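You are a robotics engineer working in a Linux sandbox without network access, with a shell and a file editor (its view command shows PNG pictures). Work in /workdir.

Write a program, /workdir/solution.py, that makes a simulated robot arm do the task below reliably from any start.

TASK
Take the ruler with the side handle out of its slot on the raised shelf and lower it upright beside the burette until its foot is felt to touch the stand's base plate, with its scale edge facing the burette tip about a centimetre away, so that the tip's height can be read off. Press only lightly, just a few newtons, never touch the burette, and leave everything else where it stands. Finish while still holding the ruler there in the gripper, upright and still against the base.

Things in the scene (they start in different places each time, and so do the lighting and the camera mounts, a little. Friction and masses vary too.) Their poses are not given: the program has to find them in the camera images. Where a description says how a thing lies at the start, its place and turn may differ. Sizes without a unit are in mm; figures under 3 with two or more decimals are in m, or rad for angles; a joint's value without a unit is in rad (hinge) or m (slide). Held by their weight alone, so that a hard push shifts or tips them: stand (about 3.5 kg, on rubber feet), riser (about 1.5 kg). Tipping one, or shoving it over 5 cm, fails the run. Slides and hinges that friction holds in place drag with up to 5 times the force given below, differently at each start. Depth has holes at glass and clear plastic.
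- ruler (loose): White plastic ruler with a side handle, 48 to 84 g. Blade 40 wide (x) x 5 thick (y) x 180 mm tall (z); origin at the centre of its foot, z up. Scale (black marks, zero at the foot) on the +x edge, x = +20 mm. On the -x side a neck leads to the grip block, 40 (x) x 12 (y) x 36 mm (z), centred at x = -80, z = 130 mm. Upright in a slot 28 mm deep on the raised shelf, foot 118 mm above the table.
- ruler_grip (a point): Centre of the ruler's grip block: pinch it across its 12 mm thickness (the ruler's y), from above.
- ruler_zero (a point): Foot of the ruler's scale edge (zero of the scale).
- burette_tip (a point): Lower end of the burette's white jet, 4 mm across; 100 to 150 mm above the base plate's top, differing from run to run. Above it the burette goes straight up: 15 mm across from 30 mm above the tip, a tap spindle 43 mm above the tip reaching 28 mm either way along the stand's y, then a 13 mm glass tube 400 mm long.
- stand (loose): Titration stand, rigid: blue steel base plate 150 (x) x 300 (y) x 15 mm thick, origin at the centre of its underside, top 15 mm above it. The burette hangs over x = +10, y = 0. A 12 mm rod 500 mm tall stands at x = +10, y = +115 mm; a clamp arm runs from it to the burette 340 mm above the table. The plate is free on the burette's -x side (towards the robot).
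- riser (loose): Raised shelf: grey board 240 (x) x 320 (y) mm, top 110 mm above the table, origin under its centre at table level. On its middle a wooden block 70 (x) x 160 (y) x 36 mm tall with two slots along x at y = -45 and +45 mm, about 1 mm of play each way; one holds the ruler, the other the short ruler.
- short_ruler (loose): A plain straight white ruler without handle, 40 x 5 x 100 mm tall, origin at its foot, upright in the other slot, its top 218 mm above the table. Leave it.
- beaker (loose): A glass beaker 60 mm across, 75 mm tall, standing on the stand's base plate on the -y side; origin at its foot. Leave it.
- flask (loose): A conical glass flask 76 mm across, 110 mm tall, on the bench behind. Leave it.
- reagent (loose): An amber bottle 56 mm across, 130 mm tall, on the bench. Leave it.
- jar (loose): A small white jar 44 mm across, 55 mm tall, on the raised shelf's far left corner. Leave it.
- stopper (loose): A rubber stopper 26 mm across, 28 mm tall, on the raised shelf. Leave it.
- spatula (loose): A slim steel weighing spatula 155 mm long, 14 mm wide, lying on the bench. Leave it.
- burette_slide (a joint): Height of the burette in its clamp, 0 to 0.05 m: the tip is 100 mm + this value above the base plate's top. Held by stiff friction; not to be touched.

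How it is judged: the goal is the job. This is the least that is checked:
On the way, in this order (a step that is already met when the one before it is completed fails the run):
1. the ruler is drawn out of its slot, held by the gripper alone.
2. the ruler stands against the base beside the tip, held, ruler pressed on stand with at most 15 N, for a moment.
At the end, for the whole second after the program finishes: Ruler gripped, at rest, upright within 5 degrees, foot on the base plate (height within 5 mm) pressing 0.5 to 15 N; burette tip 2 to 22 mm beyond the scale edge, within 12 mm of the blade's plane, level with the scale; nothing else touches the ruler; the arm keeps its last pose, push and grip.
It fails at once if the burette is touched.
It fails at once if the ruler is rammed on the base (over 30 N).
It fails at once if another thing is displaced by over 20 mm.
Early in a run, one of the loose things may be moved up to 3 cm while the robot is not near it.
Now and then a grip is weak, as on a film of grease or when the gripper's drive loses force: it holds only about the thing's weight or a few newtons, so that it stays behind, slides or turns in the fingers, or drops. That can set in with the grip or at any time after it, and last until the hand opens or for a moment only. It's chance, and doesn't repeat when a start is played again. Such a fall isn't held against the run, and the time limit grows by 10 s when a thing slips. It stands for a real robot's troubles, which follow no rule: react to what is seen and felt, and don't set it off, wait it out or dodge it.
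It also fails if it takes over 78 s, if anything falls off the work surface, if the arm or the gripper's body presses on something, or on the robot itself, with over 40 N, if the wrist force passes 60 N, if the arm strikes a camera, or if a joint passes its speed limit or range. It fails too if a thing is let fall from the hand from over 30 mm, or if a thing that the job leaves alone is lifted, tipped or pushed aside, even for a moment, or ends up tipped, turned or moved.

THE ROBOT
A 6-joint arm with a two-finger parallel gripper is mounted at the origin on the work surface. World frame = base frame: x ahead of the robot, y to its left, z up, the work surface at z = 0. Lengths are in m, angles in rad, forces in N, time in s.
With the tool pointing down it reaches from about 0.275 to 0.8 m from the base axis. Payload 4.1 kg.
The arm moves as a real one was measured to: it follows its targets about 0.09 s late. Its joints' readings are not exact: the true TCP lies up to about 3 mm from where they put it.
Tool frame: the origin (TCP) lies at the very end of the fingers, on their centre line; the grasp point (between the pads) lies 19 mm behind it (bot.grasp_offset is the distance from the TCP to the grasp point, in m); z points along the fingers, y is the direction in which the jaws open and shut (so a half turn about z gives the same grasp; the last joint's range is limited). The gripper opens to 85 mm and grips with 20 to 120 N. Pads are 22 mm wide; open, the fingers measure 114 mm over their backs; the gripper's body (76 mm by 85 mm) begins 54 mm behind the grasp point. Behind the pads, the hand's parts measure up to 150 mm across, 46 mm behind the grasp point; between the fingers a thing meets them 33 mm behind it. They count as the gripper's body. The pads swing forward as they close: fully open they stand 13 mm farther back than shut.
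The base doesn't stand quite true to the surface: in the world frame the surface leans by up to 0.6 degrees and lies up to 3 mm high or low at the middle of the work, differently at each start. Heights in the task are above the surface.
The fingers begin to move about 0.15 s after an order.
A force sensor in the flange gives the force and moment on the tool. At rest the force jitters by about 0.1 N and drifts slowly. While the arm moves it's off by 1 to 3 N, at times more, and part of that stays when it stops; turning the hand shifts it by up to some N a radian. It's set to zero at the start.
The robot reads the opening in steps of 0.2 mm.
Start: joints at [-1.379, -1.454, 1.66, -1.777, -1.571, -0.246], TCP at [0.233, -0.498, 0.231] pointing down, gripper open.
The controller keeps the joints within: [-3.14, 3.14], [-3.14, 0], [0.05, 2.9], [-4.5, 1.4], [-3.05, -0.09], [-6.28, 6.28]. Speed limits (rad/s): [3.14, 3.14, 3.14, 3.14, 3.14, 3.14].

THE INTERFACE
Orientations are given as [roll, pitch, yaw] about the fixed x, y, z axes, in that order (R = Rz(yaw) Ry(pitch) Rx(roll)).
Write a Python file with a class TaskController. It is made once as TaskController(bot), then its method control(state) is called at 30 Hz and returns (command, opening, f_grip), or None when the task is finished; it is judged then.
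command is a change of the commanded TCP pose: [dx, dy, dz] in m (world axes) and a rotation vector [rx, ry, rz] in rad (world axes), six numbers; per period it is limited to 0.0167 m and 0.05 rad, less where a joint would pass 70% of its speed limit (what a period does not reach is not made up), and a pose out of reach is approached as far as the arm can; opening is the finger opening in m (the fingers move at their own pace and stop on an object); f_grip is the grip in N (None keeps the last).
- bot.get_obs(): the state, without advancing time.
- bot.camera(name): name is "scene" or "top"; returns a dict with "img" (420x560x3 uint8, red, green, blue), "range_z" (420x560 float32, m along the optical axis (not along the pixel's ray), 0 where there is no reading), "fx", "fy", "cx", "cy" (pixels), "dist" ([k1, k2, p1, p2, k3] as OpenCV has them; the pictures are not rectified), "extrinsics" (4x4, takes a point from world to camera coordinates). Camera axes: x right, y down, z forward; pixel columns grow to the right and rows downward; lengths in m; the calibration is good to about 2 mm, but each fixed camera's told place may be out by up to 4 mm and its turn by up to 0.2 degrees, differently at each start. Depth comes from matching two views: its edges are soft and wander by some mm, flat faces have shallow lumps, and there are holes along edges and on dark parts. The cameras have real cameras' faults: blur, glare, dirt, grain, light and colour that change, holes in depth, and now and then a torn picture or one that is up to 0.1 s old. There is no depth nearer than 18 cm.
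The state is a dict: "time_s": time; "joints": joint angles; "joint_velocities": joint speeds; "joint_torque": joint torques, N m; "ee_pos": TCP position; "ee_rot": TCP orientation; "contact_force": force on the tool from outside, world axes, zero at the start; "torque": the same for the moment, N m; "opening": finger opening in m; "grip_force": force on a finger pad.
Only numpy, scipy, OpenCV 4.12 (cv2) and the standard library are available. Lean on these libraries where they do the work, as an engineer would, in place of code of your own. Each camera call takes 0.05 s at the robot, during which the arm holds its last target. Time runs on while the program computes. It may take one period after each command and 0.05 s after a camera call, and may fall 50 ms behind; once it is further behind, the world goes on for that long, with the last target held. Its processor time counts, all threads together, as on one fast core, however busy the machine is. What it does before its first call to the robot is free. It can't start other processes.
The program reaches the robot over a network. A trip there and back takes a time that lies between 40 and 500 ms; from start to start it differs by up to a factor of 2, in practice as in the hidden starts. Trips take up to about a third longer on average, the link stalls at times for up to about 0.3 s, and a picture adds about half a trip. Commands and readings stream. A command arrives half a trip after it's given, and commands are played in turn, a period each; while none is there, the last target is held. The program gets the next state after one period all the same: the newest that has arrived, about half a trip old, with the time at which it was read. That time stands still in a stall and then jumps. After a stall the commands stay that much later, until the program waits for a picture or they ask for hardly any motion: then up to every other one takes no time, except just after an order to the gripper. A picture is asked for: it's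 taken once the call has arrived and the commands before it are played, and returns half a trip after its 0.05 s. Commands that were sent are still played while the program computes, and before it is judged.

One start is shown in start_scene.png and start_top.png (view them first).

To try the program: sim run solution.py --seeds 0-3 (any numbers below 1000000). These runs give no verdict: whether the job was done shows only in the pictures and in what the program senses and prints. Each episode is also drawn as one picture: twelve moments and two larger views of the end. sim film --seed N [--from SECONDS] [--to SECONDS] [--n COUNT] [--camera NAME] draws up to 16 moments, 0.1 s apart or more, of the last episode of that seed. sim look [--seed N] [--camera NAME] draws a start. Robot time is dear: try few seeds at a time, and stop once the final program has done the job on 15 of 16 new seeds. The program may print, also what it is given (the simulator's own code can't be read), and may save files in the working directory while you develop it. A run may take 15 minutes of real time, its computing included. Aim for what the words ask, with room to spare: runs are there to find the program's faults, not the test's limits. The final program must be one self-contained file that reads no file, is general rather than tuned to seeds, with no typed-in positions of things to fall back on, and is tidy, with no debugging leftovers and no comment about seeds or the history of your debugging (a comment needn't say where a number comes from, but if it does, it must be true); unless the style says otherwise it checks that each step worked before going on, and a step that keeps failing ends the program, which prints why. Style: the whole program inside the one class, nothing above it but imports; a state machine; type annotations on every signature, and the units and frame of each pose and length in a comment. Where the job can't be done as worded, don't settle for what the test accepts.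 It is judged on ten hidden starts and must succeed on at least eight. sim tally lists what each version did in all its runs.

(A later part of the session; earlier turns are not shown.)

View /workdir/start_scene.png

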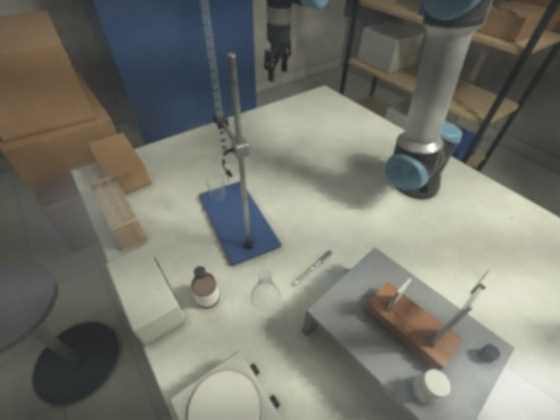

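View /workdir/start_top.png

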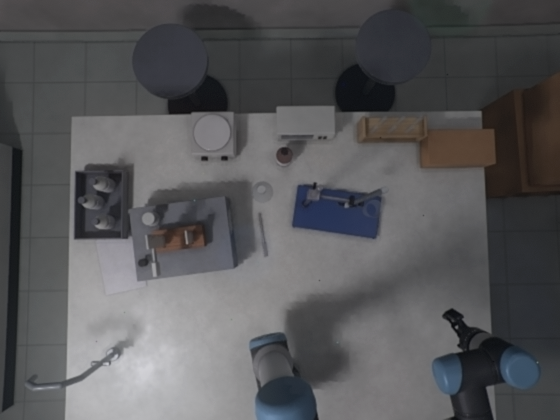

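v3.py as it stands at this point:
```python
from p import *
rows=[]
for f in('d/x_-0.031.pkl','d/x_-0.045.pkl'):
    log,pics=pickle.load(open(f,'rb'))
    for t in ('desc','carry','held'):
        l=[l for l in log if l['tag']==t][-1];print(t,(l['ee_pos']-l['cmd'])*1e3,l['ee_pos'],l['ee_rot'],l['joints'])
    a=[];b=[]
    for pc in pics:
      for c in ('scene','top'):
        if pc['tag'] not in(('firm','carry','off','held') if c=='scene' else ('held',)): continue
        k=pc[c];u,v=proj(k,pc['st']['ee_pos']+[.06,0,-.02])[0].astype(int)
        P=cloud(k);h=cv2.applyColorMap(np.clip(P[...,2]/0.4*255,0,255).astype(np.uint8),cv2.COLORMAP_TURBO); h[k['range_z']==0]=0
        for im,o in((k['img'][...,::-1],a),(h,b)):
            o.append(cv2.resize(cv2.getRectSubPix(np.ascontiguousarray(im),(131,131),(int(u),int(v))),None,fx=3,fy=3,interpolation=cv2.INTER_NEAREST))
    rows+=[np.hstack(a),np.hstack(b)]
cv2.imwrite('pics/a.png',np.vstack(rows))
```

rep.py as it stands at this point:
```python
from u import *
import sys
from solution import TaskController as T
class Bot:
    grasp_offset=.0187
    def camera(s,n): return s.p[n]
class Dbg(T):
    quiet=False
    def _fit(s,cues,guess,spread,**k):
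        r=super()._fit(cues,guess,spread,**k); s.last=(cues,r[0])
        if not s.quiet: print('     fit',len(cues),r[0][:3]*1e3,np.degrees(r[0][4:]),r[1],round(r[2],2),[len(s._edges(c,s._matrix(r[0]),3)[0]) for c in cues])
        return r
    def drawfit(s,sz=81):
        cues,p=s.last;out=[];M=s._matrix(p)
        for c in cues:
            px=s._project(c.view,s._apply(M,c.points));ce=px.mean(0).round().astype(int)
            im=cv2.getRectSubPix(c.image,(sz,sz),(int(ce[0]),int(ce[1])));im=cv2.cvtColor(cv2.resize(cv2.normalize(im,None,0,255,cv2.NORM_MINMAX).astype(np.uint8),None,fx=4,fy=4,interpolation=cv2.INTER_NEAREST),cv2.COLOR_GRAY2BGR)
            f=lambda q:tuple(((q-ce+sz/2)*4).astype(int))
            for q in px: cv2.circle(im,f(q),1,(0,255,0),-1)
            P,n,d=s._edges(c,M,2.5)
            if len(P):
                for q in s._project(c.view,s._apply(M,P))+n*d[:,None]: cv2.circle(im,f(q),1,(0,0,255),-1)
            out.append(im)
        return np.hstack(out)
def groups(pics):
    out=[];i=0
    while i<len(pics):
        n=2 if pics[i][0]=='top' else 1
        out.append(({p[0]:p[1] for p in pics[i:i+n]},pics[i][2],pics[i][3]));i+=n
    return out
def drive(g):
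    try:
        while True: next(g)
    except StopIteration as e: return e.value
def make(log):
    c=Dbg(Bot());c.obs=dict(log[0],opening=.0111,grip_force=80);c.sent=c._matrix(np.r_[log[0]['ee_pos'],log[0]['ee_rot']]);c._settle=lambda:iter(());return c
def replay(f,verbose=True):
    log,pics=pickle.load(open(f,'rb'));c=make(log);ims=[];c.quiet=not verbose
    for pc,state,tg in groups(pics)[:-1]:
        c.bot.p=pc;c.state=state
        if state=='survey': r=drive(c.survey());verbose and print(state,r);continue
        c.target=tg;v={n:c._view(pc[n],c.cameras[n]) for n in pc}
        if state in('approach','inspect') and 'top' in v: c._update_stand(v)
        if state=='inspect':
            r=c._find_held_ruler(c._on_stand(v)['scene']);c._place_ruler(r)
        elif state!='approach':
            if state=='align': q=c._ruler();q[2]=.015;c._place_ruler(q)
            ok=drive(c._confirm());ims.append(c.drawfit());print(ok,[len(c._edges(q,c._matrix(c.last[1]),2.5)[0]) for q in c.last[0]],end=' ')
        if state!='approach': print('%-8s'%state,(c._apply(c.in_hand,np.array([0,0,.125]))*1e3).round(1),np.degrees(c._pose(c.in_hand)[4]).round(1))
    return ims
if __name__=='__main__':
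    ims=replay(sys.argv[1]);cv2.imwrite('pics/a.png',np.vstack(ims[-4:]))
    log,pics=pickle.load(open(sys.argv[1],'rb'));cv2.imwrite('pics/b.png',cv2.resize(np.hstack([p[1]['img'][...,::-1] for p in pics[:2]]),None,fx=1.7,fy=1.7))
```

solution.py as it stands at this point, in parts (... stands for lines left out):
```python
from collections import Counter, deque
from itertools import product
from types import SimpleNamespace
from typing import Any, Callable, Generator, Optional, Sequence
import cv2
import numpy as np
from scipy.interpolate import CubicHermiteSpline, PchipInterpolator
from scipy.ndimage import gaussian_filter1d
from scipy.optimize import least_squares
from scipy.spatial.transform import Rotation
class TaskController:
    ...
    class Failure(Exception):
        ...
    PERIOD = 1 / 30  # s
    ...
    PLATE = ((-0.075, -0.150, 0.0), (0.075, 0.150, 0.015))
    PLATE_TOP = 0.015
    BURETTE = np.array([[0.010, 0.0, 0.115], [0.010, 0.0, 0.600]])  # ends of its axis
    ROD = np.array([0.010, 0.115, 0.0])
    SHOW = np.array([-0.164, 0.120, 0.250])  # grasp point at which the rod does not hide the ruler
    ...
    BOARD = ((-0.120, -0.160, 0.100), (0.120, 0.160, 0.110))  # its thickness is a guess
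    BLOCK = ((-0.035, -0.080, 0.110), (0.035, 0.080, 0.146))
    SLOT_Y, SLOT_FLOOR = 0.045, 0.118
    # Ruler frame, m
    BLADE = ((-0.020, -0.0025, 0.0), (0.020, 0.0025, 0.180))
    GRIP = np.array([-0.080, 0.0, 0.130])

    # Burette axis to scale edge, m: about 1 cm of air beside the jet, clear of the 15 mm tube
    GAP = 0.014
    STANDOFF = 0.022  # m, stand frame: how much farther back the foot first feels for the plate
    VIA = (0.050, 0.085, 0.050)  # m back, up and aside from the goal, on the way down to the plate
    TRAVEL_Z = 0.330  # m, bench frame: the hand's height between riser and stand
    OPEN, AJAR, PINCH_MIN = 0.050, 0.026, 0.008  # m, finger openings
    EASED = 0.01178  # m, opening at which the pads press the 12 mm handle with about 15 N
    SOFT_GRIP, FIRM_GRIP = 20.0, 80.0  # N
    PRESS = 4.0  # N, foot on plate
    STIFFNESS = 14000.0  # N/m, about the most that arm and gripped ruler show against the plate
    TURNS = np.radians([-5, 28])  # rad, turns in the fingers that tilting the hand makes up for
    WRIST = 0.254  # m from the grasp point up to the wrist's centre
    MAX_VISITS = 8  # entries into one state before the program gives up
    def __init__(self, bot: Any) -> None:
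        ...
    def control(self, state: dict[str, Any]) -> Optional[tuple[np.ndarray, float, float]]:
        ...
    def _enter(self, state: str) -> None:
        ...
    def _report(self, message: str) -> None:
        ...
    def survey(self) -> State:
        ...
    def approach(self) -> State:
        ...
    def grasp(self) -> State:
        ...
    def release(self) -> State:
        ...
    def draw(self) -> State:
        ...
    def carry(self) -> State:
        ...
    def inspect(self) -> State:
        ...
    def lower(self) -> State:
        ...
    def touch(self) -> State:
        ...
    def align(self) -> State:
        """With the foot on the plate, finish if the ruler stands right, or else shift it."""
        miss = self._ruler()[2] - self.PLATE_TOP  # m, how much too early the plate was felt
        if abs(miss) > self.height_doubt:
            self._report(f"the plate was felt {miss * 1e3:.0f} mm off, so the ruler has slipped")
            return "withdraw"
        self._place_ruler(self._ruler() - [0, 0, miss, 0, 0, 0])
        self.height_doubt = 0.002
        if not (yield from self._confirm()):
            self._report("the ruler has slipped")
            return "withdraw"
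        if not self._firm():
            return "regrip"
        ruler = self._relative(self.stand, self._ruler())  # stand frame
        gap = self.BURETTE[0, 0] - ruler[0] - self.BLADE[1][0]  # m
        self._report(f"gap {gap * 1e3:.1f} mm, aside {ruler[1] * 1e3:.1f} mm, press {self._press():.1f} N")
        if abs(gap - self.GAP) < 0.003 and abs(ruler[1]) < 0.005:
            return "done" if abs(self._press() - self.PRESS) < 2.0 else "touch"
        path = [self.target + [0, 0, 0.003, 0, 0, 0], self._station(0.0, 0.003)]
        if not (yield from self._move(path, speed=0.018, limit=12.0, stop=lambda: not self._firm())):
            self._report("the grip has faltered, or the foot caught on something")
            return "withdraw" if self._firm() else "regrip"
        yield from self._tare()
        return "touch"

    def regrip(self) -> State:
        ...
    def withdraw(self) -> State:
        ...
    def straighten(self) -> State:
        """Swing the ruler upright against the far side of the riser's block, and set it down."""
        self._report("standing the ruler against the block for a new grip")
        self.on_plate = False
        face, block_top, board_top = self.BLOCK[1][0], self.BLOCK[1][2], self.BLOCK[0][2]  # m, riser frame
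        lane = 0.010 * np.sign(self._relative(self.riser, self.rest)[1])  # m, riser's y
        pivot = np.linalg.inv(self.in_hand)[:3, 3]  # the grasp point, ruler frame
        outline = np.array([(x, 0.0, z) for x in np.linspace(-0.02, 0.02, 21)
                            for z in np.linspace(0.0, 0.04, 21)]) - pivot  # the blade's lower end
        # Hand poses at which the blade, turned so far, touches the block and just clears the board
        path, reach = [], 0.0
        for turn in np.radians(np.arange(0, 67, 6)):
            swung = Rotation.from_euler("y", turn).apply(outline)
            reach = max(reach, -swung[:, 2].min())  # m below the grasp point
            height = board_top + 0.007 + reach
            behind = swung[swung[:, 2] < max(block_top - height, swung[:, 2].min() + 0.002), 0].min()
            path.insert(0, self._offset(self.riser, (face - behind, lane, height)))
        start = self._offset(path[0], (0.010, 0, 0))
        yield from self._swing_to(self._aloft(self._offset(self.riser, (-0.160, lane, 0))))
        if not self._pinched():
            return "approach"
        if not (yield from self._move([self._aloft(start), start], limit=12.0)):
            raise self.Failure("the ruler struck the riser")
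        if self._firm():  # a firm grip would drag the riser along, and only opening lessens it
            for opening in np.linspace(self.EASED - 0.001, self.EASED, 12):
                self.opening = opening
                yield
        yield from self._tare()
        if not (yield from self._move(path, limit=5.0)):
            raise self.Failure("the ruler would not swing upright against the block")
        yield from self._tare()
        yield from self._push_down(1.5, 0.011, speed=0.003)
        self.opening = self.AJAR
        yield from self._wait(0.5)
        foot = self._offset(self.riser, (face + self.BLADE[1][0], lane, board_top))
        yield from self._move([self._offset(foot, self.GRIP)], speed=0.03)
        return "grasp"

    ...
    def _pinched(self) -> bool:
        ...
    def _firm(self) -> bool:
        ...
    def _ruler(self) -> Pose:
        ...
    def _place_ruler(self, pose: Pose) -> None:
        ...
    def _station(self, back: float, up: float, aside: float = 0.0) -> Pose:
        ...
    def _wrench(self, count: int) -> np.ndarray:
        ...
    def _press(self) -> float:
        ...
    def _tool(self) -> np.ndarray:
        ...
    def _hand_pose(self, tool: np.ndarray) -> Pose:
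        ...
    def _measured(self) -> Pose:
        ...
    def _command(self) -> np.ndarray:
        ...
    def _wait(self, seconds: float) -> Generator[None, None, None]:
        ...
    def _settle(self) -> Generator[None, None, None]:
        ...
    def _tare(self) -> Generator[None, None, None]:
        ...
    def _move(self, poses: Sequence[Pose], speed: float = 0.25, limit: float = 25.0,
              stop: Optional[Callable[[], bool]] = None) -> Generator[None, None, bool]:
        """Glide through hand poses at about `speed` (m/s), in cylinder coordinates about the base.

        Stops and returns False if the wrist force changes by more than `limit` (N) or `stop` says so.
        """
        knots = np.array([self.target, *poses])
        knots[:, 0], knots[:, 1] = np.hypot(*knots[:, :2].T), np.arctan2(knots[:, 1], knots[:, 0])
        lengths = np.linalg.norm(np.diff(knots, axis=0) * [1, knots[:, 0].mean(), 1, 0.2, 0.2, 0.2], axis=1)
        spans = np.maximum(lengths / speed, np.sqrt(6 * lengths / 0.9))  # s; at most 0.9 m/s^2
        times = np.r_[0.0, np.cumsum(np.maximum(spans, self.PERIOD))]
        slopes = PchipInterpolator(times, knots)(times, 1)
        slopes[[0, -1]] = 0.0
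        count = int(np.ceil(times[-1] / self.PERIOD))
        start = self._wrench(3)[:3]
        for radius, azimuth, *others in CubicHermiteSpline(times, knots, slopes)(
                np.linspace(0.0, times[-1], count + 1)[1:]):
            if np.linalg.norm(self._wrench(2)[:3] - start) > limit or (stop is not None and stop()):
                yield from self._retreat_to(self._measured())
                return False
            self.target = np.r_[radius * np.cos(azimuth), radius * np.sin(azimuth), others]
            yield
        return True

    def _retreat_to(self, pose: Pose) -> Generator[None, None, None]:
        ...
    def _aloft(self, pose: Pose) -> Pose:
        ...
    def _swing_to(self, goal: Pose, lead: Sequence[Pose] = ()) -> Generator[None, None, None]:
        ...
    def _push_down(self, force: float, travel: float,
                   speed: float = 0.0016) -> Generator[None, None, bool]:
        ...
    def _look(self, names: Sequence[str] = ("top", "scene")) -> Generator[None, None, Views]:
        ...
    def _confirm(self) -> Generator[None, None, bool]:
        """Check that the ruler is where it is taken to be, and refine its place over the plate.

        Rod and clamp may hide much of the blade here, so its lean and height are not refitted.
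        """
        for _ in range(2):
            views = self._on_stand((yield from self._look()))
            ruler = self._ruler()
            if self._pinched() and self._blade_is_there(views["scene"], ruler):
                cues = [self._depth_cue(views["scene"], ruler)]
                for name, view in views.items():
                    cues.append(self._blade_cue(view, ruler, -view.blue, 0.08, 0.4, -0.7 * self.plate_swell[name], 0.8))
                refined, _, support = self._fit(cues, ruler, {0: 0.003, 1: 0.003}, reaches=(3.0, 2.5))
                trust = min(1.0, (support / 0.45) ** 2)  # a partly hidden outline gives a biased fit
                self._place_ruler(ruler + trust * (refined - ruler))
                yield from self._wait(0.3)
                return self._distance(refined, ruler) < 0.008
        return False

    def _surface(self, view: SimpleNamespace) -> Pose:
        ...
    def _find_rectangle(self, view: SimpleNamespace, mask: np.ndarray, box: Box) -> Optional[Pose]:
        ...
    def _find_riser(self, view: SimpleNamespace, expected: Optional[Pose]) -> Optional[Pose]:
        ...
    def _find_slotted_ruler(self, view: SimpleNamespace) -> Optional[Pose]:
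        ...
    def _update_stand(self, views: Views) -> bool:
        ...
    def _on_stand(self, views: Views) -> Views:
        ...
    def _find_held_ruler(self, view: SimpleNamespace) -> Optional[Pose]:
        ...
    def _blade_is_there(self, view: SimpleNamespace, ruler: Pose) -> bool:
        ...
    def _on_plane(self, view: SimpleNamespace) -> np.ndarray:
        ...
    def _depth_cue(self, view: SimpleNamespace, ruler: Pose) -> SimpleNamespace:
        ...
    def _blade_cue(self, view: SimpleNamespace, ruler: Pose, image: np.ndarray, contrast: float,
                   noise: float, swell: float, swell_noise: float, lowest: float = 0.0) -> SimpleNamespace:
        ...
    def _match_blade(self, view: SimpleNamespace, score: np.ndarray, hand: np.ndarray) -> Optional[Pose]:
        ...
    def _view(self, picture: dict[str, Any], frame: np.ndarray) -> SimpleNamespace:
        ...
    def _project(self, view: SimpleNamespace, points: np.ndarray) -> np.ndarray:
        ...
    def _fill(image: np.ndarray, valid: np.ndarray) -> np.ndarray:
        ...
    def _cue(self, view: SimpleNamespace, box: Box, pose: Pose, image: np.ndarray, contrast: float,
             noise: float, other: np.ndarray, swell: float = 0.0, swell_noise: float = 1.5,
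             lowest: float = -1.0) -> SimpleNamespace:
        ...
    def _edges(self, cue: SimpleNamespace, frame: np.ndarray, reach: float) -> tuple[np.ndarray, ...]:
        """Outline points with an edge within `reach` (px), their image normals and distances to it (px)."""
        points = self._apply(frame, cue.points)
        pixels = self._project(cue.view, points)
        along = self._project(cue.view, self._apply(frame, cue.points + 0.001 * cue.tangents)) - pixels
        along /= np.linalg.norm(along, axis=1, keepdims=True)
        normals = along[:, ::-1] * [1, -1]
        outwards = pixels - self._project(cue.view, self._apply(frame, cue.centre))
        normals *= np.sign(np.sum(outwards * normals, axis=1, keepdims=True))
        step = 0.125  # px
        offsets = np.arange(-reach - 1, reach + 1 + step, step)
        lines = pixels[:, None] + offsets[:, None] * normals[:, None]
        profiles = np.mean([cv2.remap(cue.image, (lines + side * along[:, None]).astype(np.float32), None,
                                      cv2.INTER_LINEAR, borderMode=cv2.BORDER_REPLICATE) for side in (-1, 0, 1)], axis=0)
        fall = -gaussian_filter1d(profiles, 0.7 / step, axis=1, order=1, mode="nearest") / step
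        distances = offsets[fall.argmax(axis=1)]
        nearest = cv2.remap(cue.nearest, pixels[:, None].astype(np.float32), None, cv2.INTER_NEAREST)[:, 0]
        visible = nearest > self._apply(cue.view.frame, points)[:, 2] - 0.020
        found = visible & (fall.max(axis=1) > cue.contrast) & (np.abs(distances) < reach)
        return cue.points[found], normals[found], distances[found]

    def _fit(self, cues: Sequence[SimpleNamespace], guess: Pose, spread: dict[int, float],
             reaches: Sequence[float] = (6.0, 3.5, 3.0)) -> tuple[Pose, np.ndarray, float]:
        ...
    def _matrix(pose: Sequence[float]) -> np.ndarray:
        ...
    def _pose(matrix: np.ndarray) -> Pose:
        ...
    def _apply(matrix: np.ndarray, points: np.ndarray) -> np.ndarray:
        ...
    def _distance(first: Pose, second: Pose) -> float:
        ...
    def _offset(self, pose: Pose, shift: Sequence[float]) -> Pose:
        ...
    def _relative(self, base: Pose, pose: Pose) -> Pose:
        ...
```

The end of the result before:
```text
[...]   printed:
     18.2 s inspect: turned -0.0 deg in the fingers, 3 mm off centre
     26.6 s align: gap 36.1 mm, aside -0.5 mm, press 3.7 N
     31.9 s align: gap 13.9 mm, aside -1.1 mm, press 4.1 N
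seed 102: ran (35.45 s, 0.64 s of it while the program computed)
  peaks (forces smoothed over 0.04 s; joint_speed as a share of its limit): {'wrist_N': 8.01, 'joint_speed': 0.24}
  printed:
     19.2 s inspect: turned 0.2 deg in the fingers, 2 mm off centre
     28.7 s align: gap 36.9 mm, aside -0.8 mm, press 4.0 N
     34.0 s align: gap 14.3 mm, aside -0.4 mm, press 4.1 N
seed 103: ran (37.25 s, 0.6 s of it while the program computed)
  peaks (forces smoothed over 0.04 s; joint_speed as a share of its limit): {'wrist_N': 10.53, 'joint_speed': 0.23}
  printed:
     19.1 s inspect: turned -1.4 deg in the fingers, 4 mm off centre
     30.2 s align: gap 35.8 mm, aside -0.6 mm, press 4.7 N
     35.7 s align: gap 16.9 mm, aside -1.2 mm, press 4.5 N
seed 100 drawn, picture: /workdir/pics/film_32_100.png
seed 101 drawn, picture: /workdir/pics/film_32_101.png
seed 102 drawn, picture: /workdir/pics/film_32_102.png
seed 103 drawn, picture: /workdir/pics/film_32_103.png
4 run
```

```bash
cd /workdir; python3 - <<'E'
s=open('solution.py').read()
def rep(a,b):
    global s
    assert s.count(a)==1,a;s=s.replace(a,b)
rep("GAP = 0.014\n","GAP = 0.0135\n")
rep("abs(gap - self.GAP) < 0.003","abs(gap - self.GAP) < 0.002")
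rep("self._move(path, limit=5.0)","self._move(path, limit=9.0)")
rep('''        profiles = np.mean([cv2.remap(cue.image, (lines + side * along[:, None]).astype(np.float32), None,
                                      cv2.INTER_LINEAR, borderMode=cv2.BORDER_REPLICATE) for side in (-1, 0, 1)], axis=0)
''','''        profiles = np.mean([cv2.remap(cue.image, (lines + side * along[:, None]).astype(np.float32), None,
                                      cv2.INTER_LINEAR, borderMode=cv2.BORDER_REPLICATE)
                            for side in (-1, 0, 1)], axis=0)
''')
rep('''                    cues.append(self._blade_cue(view, ruler, -view.blue, 0.08, 0.4, -0.7 * self.plate_swell[name], 0.8))
''','''                    swell = -0.7 * self.plate_swell[name]  # px; blur that narrows the plate widens the blade
                    cues.append(self._blade_cue(view, ruler, -view.blue, 0.08, 0.4, swell, 0.8))
''')
rep("# s; at most 0.9 m/s^2","# s; a leg from rest to rest stays under 0.9 m/s^2")
rep('''        lengths = np.linalg.norm(np.diff(knots, axis=0) * [1, knots[:, 0].mean(), 1, 0.2, 0.2, 0.2], axis=1)
        spans = np.maximum(lengths / speed, np.sqrt(6 * lengths / 0.9))  # s; a leg from rest to rest stays under 0.9 m/s^2
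''','''        scale = [1, knots[:, 0].mean(), 1, 0.2, 0.2, 0.2]  # m per unit of each coordinate
        lengths = np.linalg.norm(np.diff(knots, axis=0) * scale, axis=1)  # m
        spans = np.maximum(lengths / speed, np.sqrt(6 * lengths / 0.9))  # s, for about 0.9 m/s^2
''')
open('solution.py','w').write(s)
E
sim run solution.py --seeds 200-203 | grep -v drawn; sim run solution.py --seeds 204-207 | grep -v drawn
```

```text
seed 200: ran (46.6 s, 0.63 s of it while the program computed)
  peaks (forces smoothed over 0.04 s; joint_speed as a share of its limit): {'wrist_N': 8.92, 'joint_speed': 0.25}
  printed:
     14.7 s grasp: the grip is weak
     19.0 s grasp: the grip is weak
     29.2 s inspect: turned -0.6 deg in the fingers, 2 mm off centre
     39.6 s align: gap 33.6 mm, aside 0.1 mm, press 4.3 N
     45.0 s align: gap 13.7 mm, aside -0.3 mm, press 4.3 N
seed 201: ran (43.13 s, 0.6 s of it while the program computed)
  peaks (forces smoothed over 0.04 s; joint_speed as a share of its limit): {'wrist_N': 8.14, 'joint_speed': 0.23}
  printed:
     13.0 s grasp: the grip is weak
     17.4 s grasp: the grip is weak
     26.9 s inspect: turned -0.5 deg in the fingers, 4 mm off centre
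     36.2 s align: gap 37.4 mm, aside -1.1 mm, press 4.0 N
     41.7 s align: gap 13.6 mm, aside -0.4 mm, press 4.1 N
seed 202: ran (37.48 s, 0.61 s of it while the program computed)
  peaks (forces smoothed over 0.04 s; joint_speed as a share of its limit): {'wrist_N': 9.11, 'joint_speed': 0.32}
  printed:
     19.7 s inspect: turned 0.5 deg in the fingers, 2 mm off centre
     29.9 s align: gap 35.0 mm, aside -1.0 mm, press 4.2 N
     36.0 s align: gap 13.6 mm, aside 0.4 mm, press 4.1 N
seed 203: ran (33.18 s, 0.64 s of it while the program computed)
  peaks (forces smoothed over 0.04 s; joint_speed as a share of its limit): {'wrist_N': 8.76, 'joint_speed': 0.23}
  printed:
     18.6 s inspect: turned 0.4 deg in the fingers, 2 mm off centre
     26.4 s align: gap 34.8 mm, aside -1.6 mm, press 4.3 N
     31.7 s align: gap 14.1 mm, aside -1.5 mm, press 4.4 N
4 run
seed 204: ran (37.19 s, 0.6 s of it while the program computed)
  peaks (forces smoothed over 0.04 s; joint_speed as a share of its limit): {'wrist_N': 10.14, 'joint_speed': 0.23}
  printed:
     20.4 s inspect: turned 0.2 deg in the fingers, 0 mm off centre
     30.2 s align: gap 35.1 mm, aside -0.8 mm, press 4.9 N
     35.7 s align: gap 13.6 mm, aside -0.2 mm, press 5.1 N
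seed 205: ran (35.63 s, 0.6 s of it while the program computed)
  peaks (forces smoothed over 0.04 s; joint_speed as a share of its limit): {'wrist_N': 10.29, 'joint_speed': 0.24}
  printed:
     18.8 s inspect: turned 0.1 deg in the fingers, 2 mm off centre
     28.7 s align: gap 36.7 mm, aside 1.1 mm, press 5.2 N
     34.2 s align: gap 12.7 mm, aside -1.9 mm, press 4.9 N
seed 206: ran (34.3 s, 0.59 s of it while the program computed)
  peaks (forces smoothed over 0.04 s; joint_speed as a share of its limit): {'wrist_N': 9.94, 'joint_speed': 0.24}
  printed:
     17.9 s inspect: turned 7.6 deg in the fingers, 2 mm off centre
     27.6 s align: gap 35.5 mm, aside -0.0 mm, press 4.5 N
     32.9 s align: gap 14.6 mm, aside -0.2 mm, press 3.9 N
seed 207: ran (34.95 s, 0.57 s of it while the program computed)
  peaks (forces smoothed over 0.04 s; joint_speed as a share of its limit): {'wrist_N': 10.25, 'joint_speed': 0.25}
  printed:
     19.0 s inspect: turned 0.4 deg in the fingers, 3 mm off centre
     27.8 s align: gap 34.6 mm, aside -1.3 mm, press 5.0 N
     33.5 s align: gap 14.4 mm, aside -1.1 mm, press 5.1 N
4 run
```

```bash
cd /workdir; sim run solution.py --seeds 208-211 | grep -v drawn; sim run solution.py --seeds 212-215 | grep -v drawn; ls pics | grep -E '_2[01][0-9]\.png'
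```

```text
seed 208: ran (36.79 s, 0.58 s of it while the program computed)
  peaks (forces smoothed over 0.04 s; joint_speed as a share of its limit): {'wrist_N': 10.71, 'joint_speed': 0.27}
  printed:
     18.0 s inspect: turned 7.4 deg in the fingers, 4 mm off centre
     29.4 s align: gap 36.7 mm, aside -0.5 mm, press 4.4 N
     35.2 s align: gap 13.2 mm, aside 0.1 mm, press 4.5 N
seed 209: ran (38.68 s, 0.57 s of it while the program computed)
  peaks (forces smoothed over 0.04 s; joint_speed as a share of its limit): {'wrist_N': 11.55, 'joint_speed': 0.24}
  printed:
     21.1 s inspect: turned 0.4 deg in the fingers, 0 mm off centre
     31.2 s align: gap 34.5 mm, aside -0.6 mm, press 5.1 N
     37.2 s align: gap 14.1 mm, aside -0.4 mm, press 3.9 N
seed 210: ran (33.64 s, 0.61 s of it while the program computed)
  peaks (forces smoothed over 0.04 s; joint_speed as a share of its limit): {'wrist_N': 8.69, 'joint_speed': 0.23}
  printed:
     18.2 s inspect: turned -0.9 deg in the fingers, 1 mm off centre
     27.1 s align: gap 36.8 mm, aside -1.7 mm, press 3.9 N
     32.2 s align: gap 12.0 mm, aside -0.2 mm, press 3.2 N
seed 211: ran (36.18 s, 0.62 s of it while the program computed)
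  peaks (forces smoothed over 0.04 s; joint_speed as a share of its limit): {'wrist_N': 10.46, 'joint_speed': 0.35}
  printed:
     19.1 s inspect: turned -0.4 deg in the fingers, 2 mm off centre
     29.4 s align: gap 34.6 mm, aside -0.2 mm, press 4.2 N
     34.6 s align: gap 14.8 mm, aside -0.5 mm, press 4.0 N
4 run
seed 212: ran (36.87 s, 0.63 s of it while the program computed)
  peaks (forces smoothed over 0.04 s; joint_speed as a share of its limit): {'wrist_N': 9.98, 'joint_speed': 0.29}
  printed:
     18.8 s inspect: turned -0.3 deg in the fingers, 3 mm off centre
     30.0 s align: gap 34.3 mm, aside -0.4 mm, press 5.3 N
     35.4 s align: gap 13.2 mm, aside 0.0 mm, press 4.4 N
seed 213: ran (35.62 s, 0.66 s of it while the program computed)
  peaks (forces smoothed over 0.04 s; joint_speed as a share of its limit): {'wrist_N': 8.93, 'joint_speed': 0.24}
  printed:
     19.6 s inspect: turned -0.2 deg in the fingers, 1 mm off centre
     28.5 s align: gap 35.2 mm, aside -1.0 mm, press 4.5 N
     34.1 s align: gap 13.4 mm, aside -0.6 mm, press 4.3 N
seed 214: ran (36.56 s, 0.65 s of it while the program computed)
  peaks (forces smoothed over 0.04 s; joint_speed as a share of its limit): {'wrist_N': 10.27, 'joint_speed': 0.23}
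  printed:
     21.1 s inspect: turned 1.3 deg in the fingers, 4 mm off centre
     29.6 s align: gap 35.0 mm, aside -0.8 mm, press 4.8 N
     35.1 s align: gap 12.9 mm, aside -0.9 mm, press 5.0 N
seed 215: ran (32.27 s, 0.61 s of it while the program computed)
  peaks (forces smoothed over 0.04 s; joint_speed as a share of its limit): {'wrist_N': 8.81, 'joint_speed': 0.26}
  printed:
     18.5 s inspect: turned 0.3 deg in the fingers, 2 mm off centre
     25.6 s align: gap 35.3 mm, aside -1.7 mm, press 4.0 N
     30.9 s align: gap 14.7 mm, aside -0.5 mm, press 3.9 N
4 run
film_36_200.png
film_36_201.png
film_36_202.png
film_36_203.png
film_40_204.png
film_40_205.png
film_40_206.png
film_40_207.png
film_44_208.png
film_44_209.png
film_44_210.png
film_44_211.png
film_48_212.png
film_48_213.png
film_48_214.png
film_48_215.png
```

```bash
cd /workdir; python3 - <<'E'
import cv2,glob,numpy as np
fs=sorted(glob.glob('pics/film_*_2[01][0-9].png'),key=lambda f:f[-7:]);T=[];U=[]
for f in fs:
    im=cv2.imread(f);c=cv2.resize(im[735:935,770:970],None,fx=2.2,fy=2.2,interpolation=cv2.INTER_CUBIC);cv2.putText(c,f[-7:-4],(5,25),0,.8,(0,255,255),2);T.append(c)
    a=im[0:225,0:300].astype(int);b=im[450:675,900:1200].astype(int);U.append(np.clip(abs(a-b)*3,0,255).astype(np.uint8))
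g=lambda T:np.vstack([np.hstack(T[i:i+4]) for i in range(0,16,4)])
cv2.imwrite('pics/a.png',g(T));cv2.imwrite('pics/b.png',cv2.resize(g(U),None,fx=1.5,fy=1.5))
E
sim tally | tail -8; python3 - <<'E'
import ast
t=ast.parse(open('/workdir/solution.py').read())
print({type(n).__name__ for n in t.body})
print([f.name for f in ast.walk(t) if isinstance(f,ast.FunctionDef) and (f.returns is None or any(a.annotation is None and a.arg!='self' for a in f.args.args))])
E
grep -niE 'seed|debug|open\(' solution.py
```

View /workdir/pics/a.png

View /workdir/pics/b.png

```text
version 11, dA.py: 1 runs, on seeds 8; peak wrist force 43 N, highest fall 20 mm, largest shift of a thing to be left alone 149 mm
version 12, dB.py: 1 runs, on seeds 9; peak wrist force 10 N, highest fall 10 mm, largest shift of a thing to be left alone 0 mm
version 13, dC.py: 1 runs, on seeds 10; peak wrist force 9 N, highest fall 0 mm, largest shift of a thing to be left alone 0 mm
version 14, dA.py: 1 runs, on seeds 8; peak wrist force 10 N, highest fall 68 mm, largest shift of a thing to be left alone 0 mm
version 15, dB.py: 1 runs, on seeds 9; peak wrist force 10 N, highest fall 0 mm, largest shift of a thing to be left alone 0 mm
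version 16, dA.py: 2 runs, on seeds 8,11; peak wrist force 11 N, highest fall 0 mm, largest shift of a thing to be left alone 0 mm
version 17, solution.py: 4 runs, on seeds 100-103; peak wrist force 10 N, highest fall 0 mm, largest shift of a thing to be left alone 0 mm
version 18, solution.py as it stands: 16 runs, on seeds 200-215; peak wrist force 12 N, highest fall 0 mm, largest shift of a thing to be left alone 1 mm
{'ClassDef', 'Import', 'ImportFrom'}
[]
```

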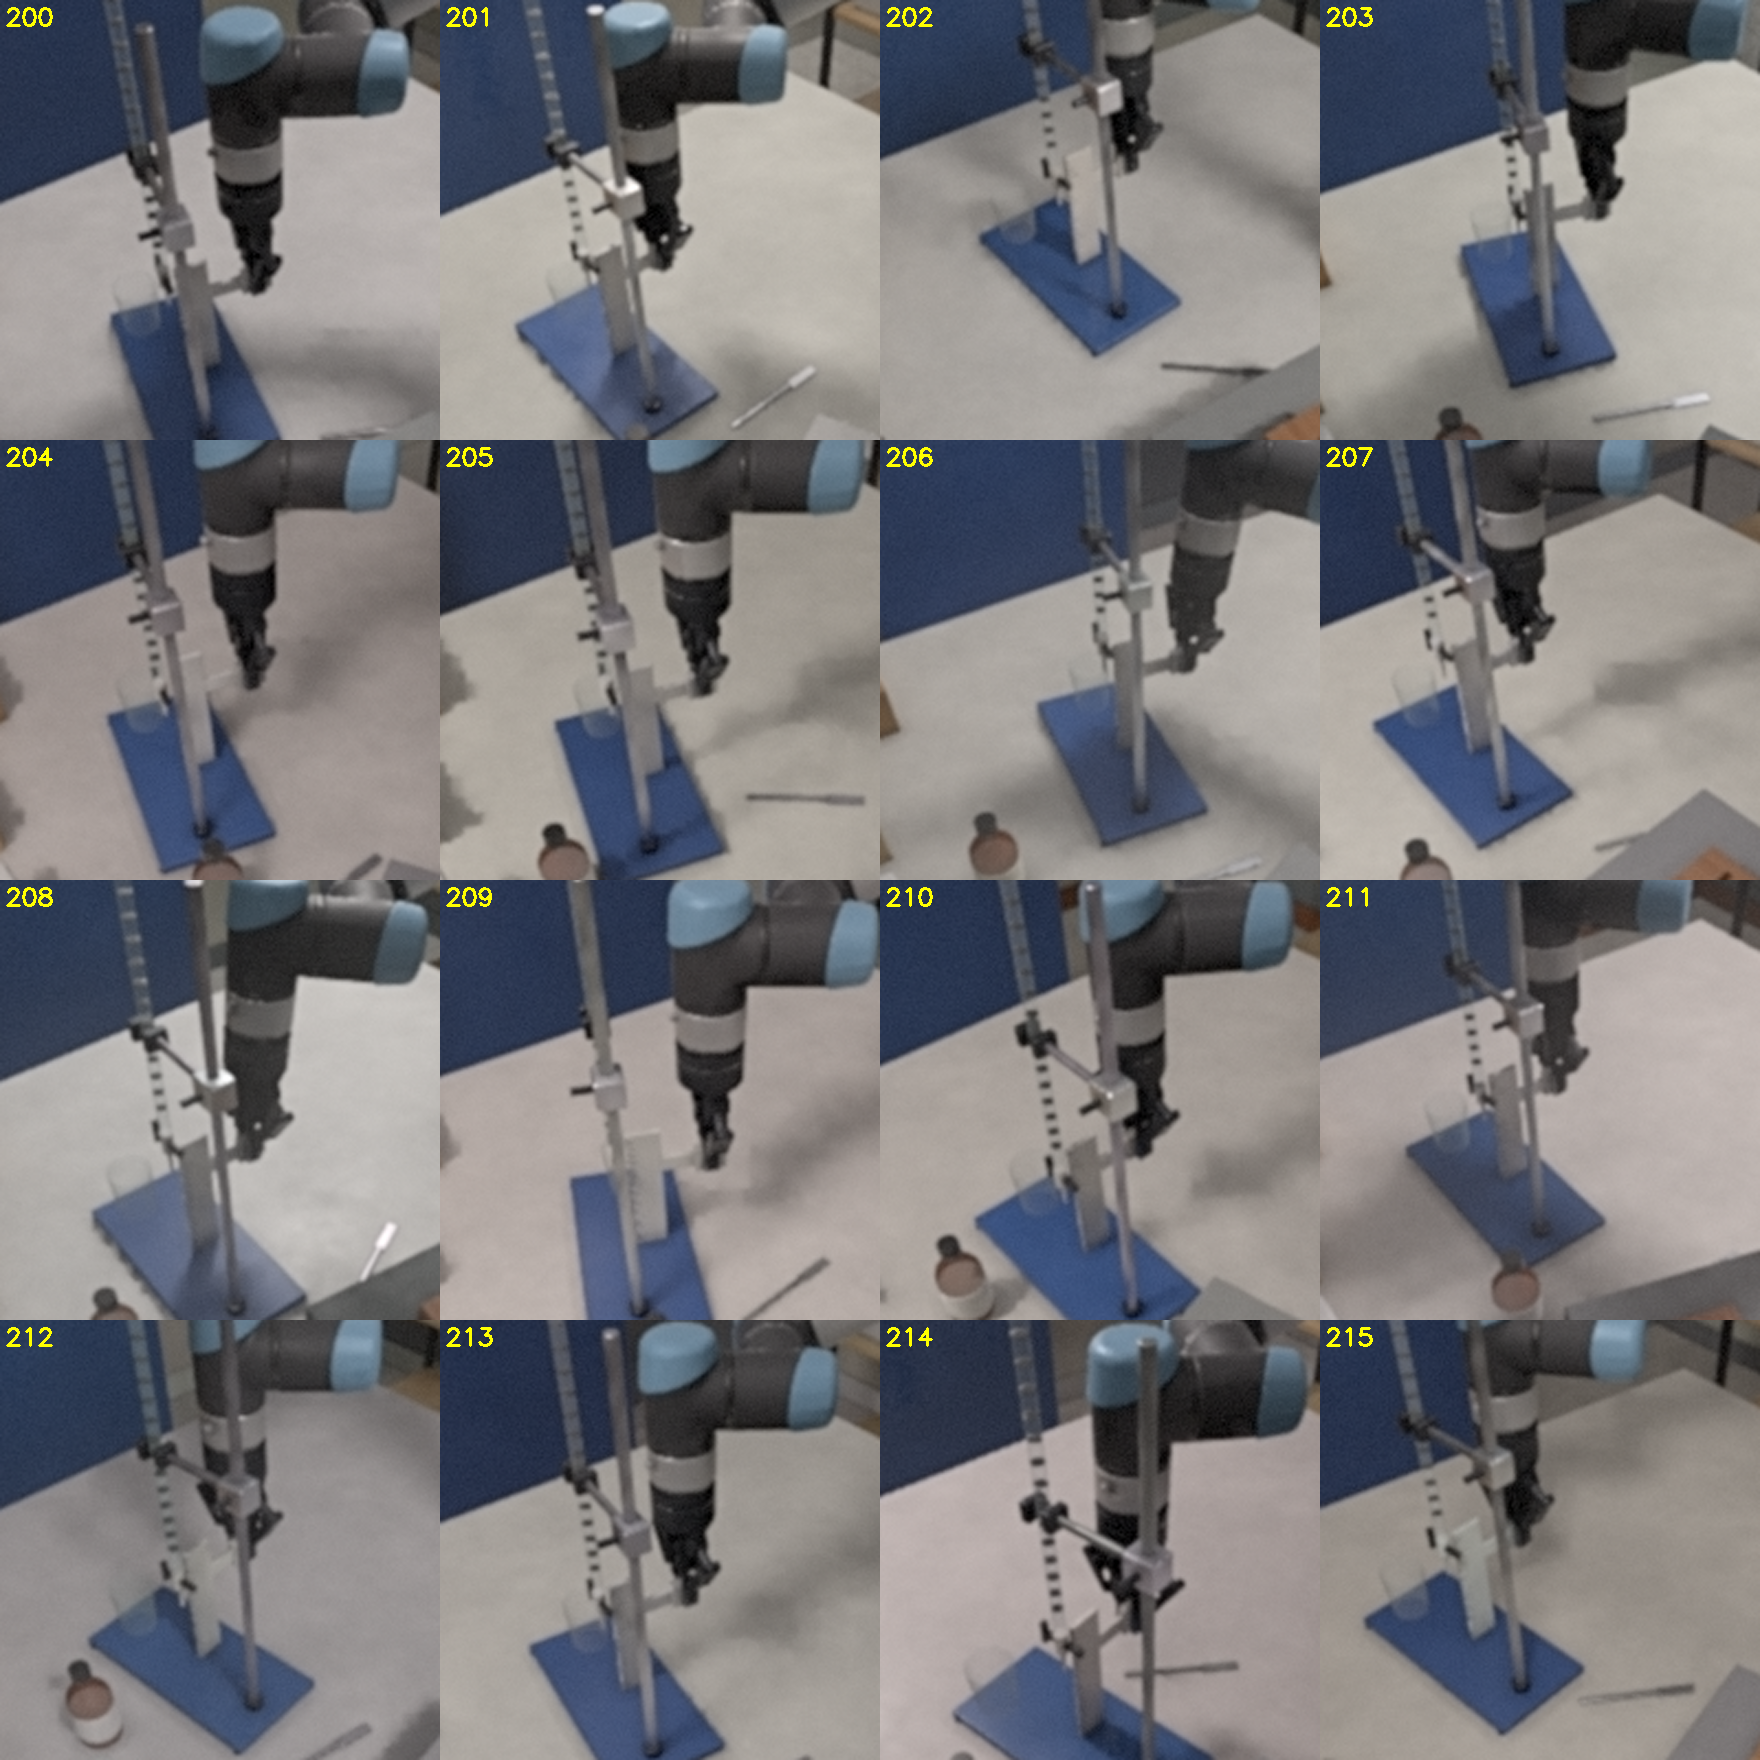

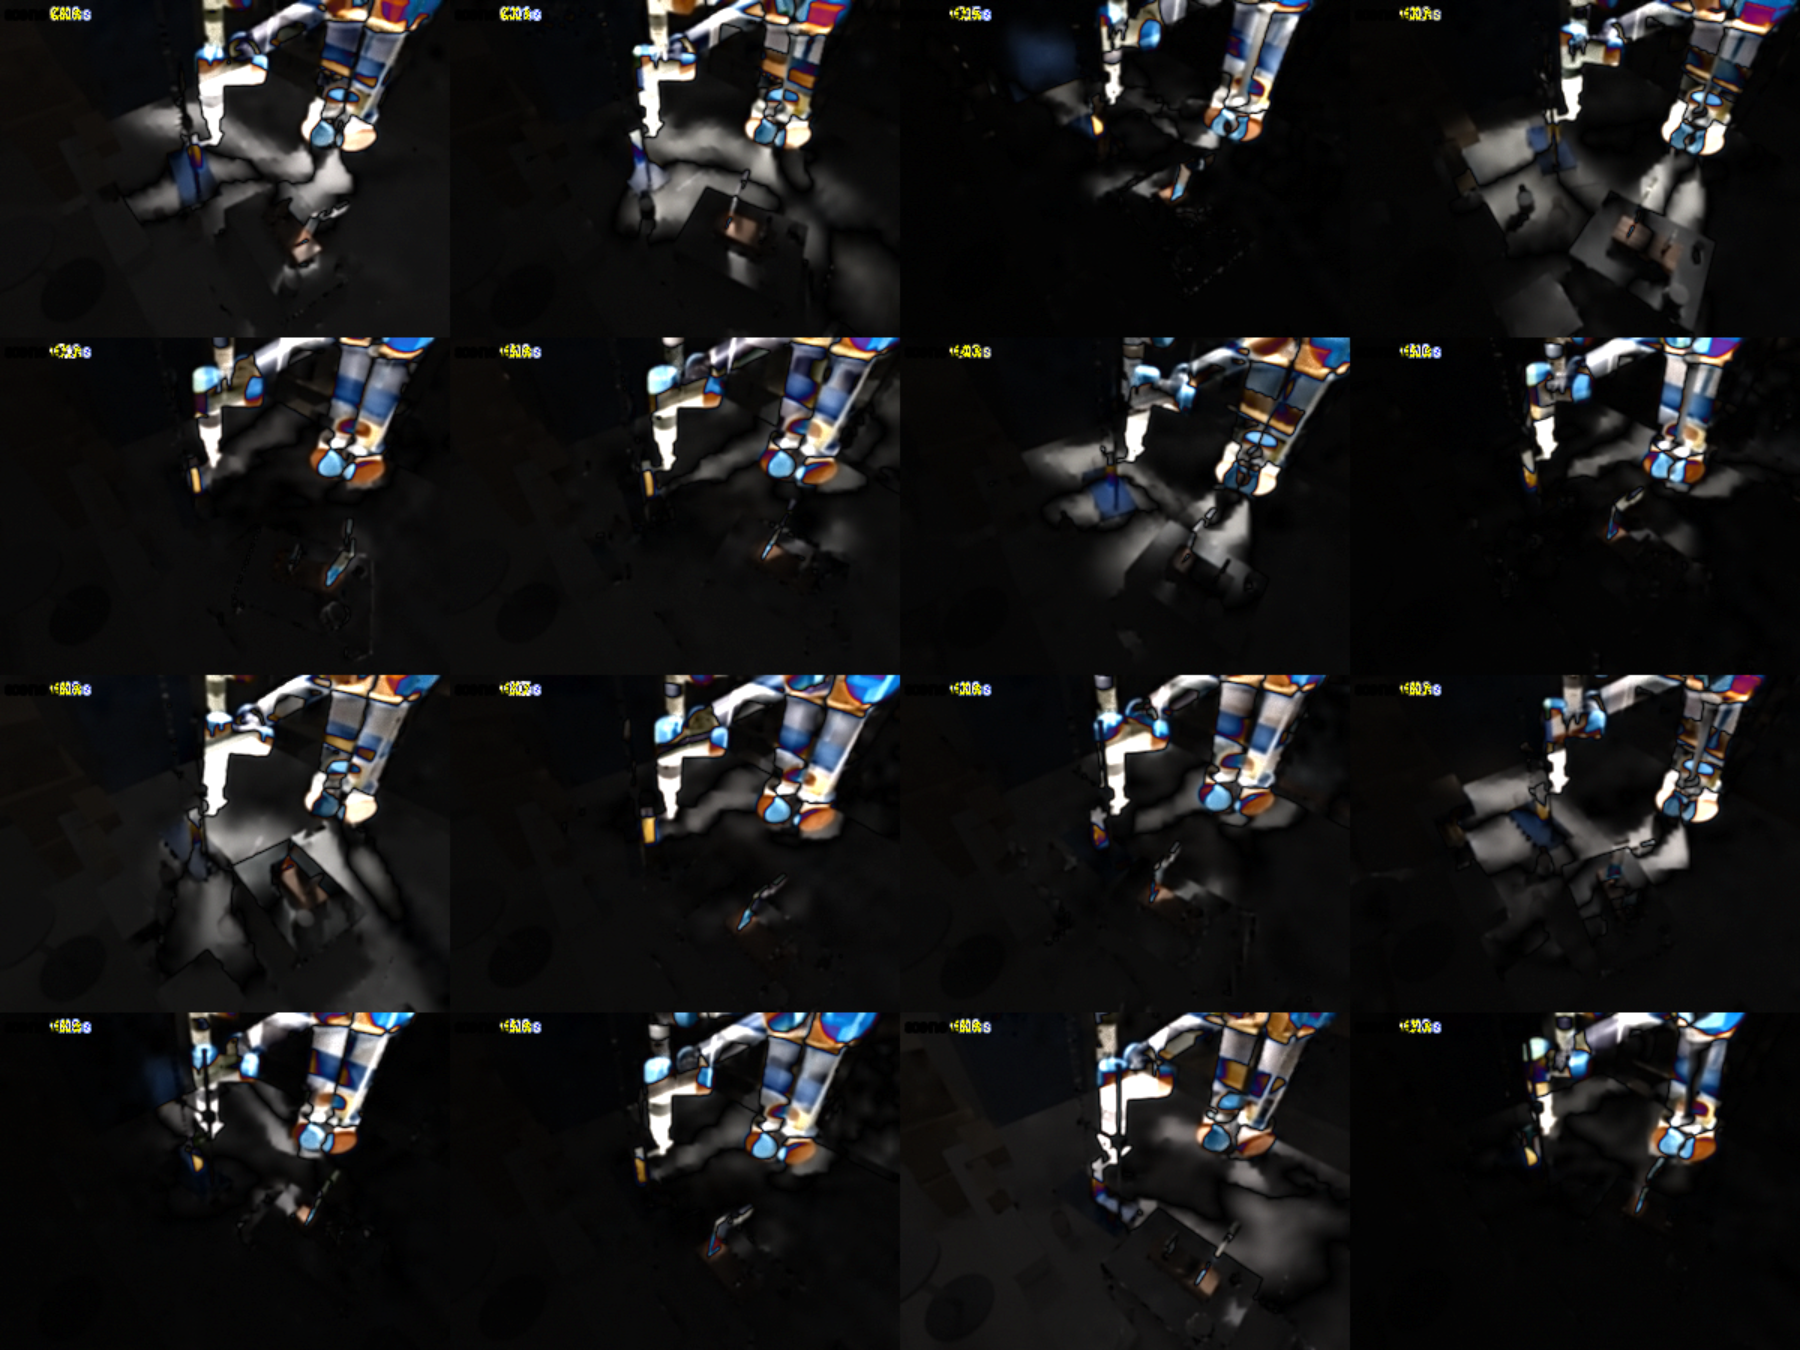

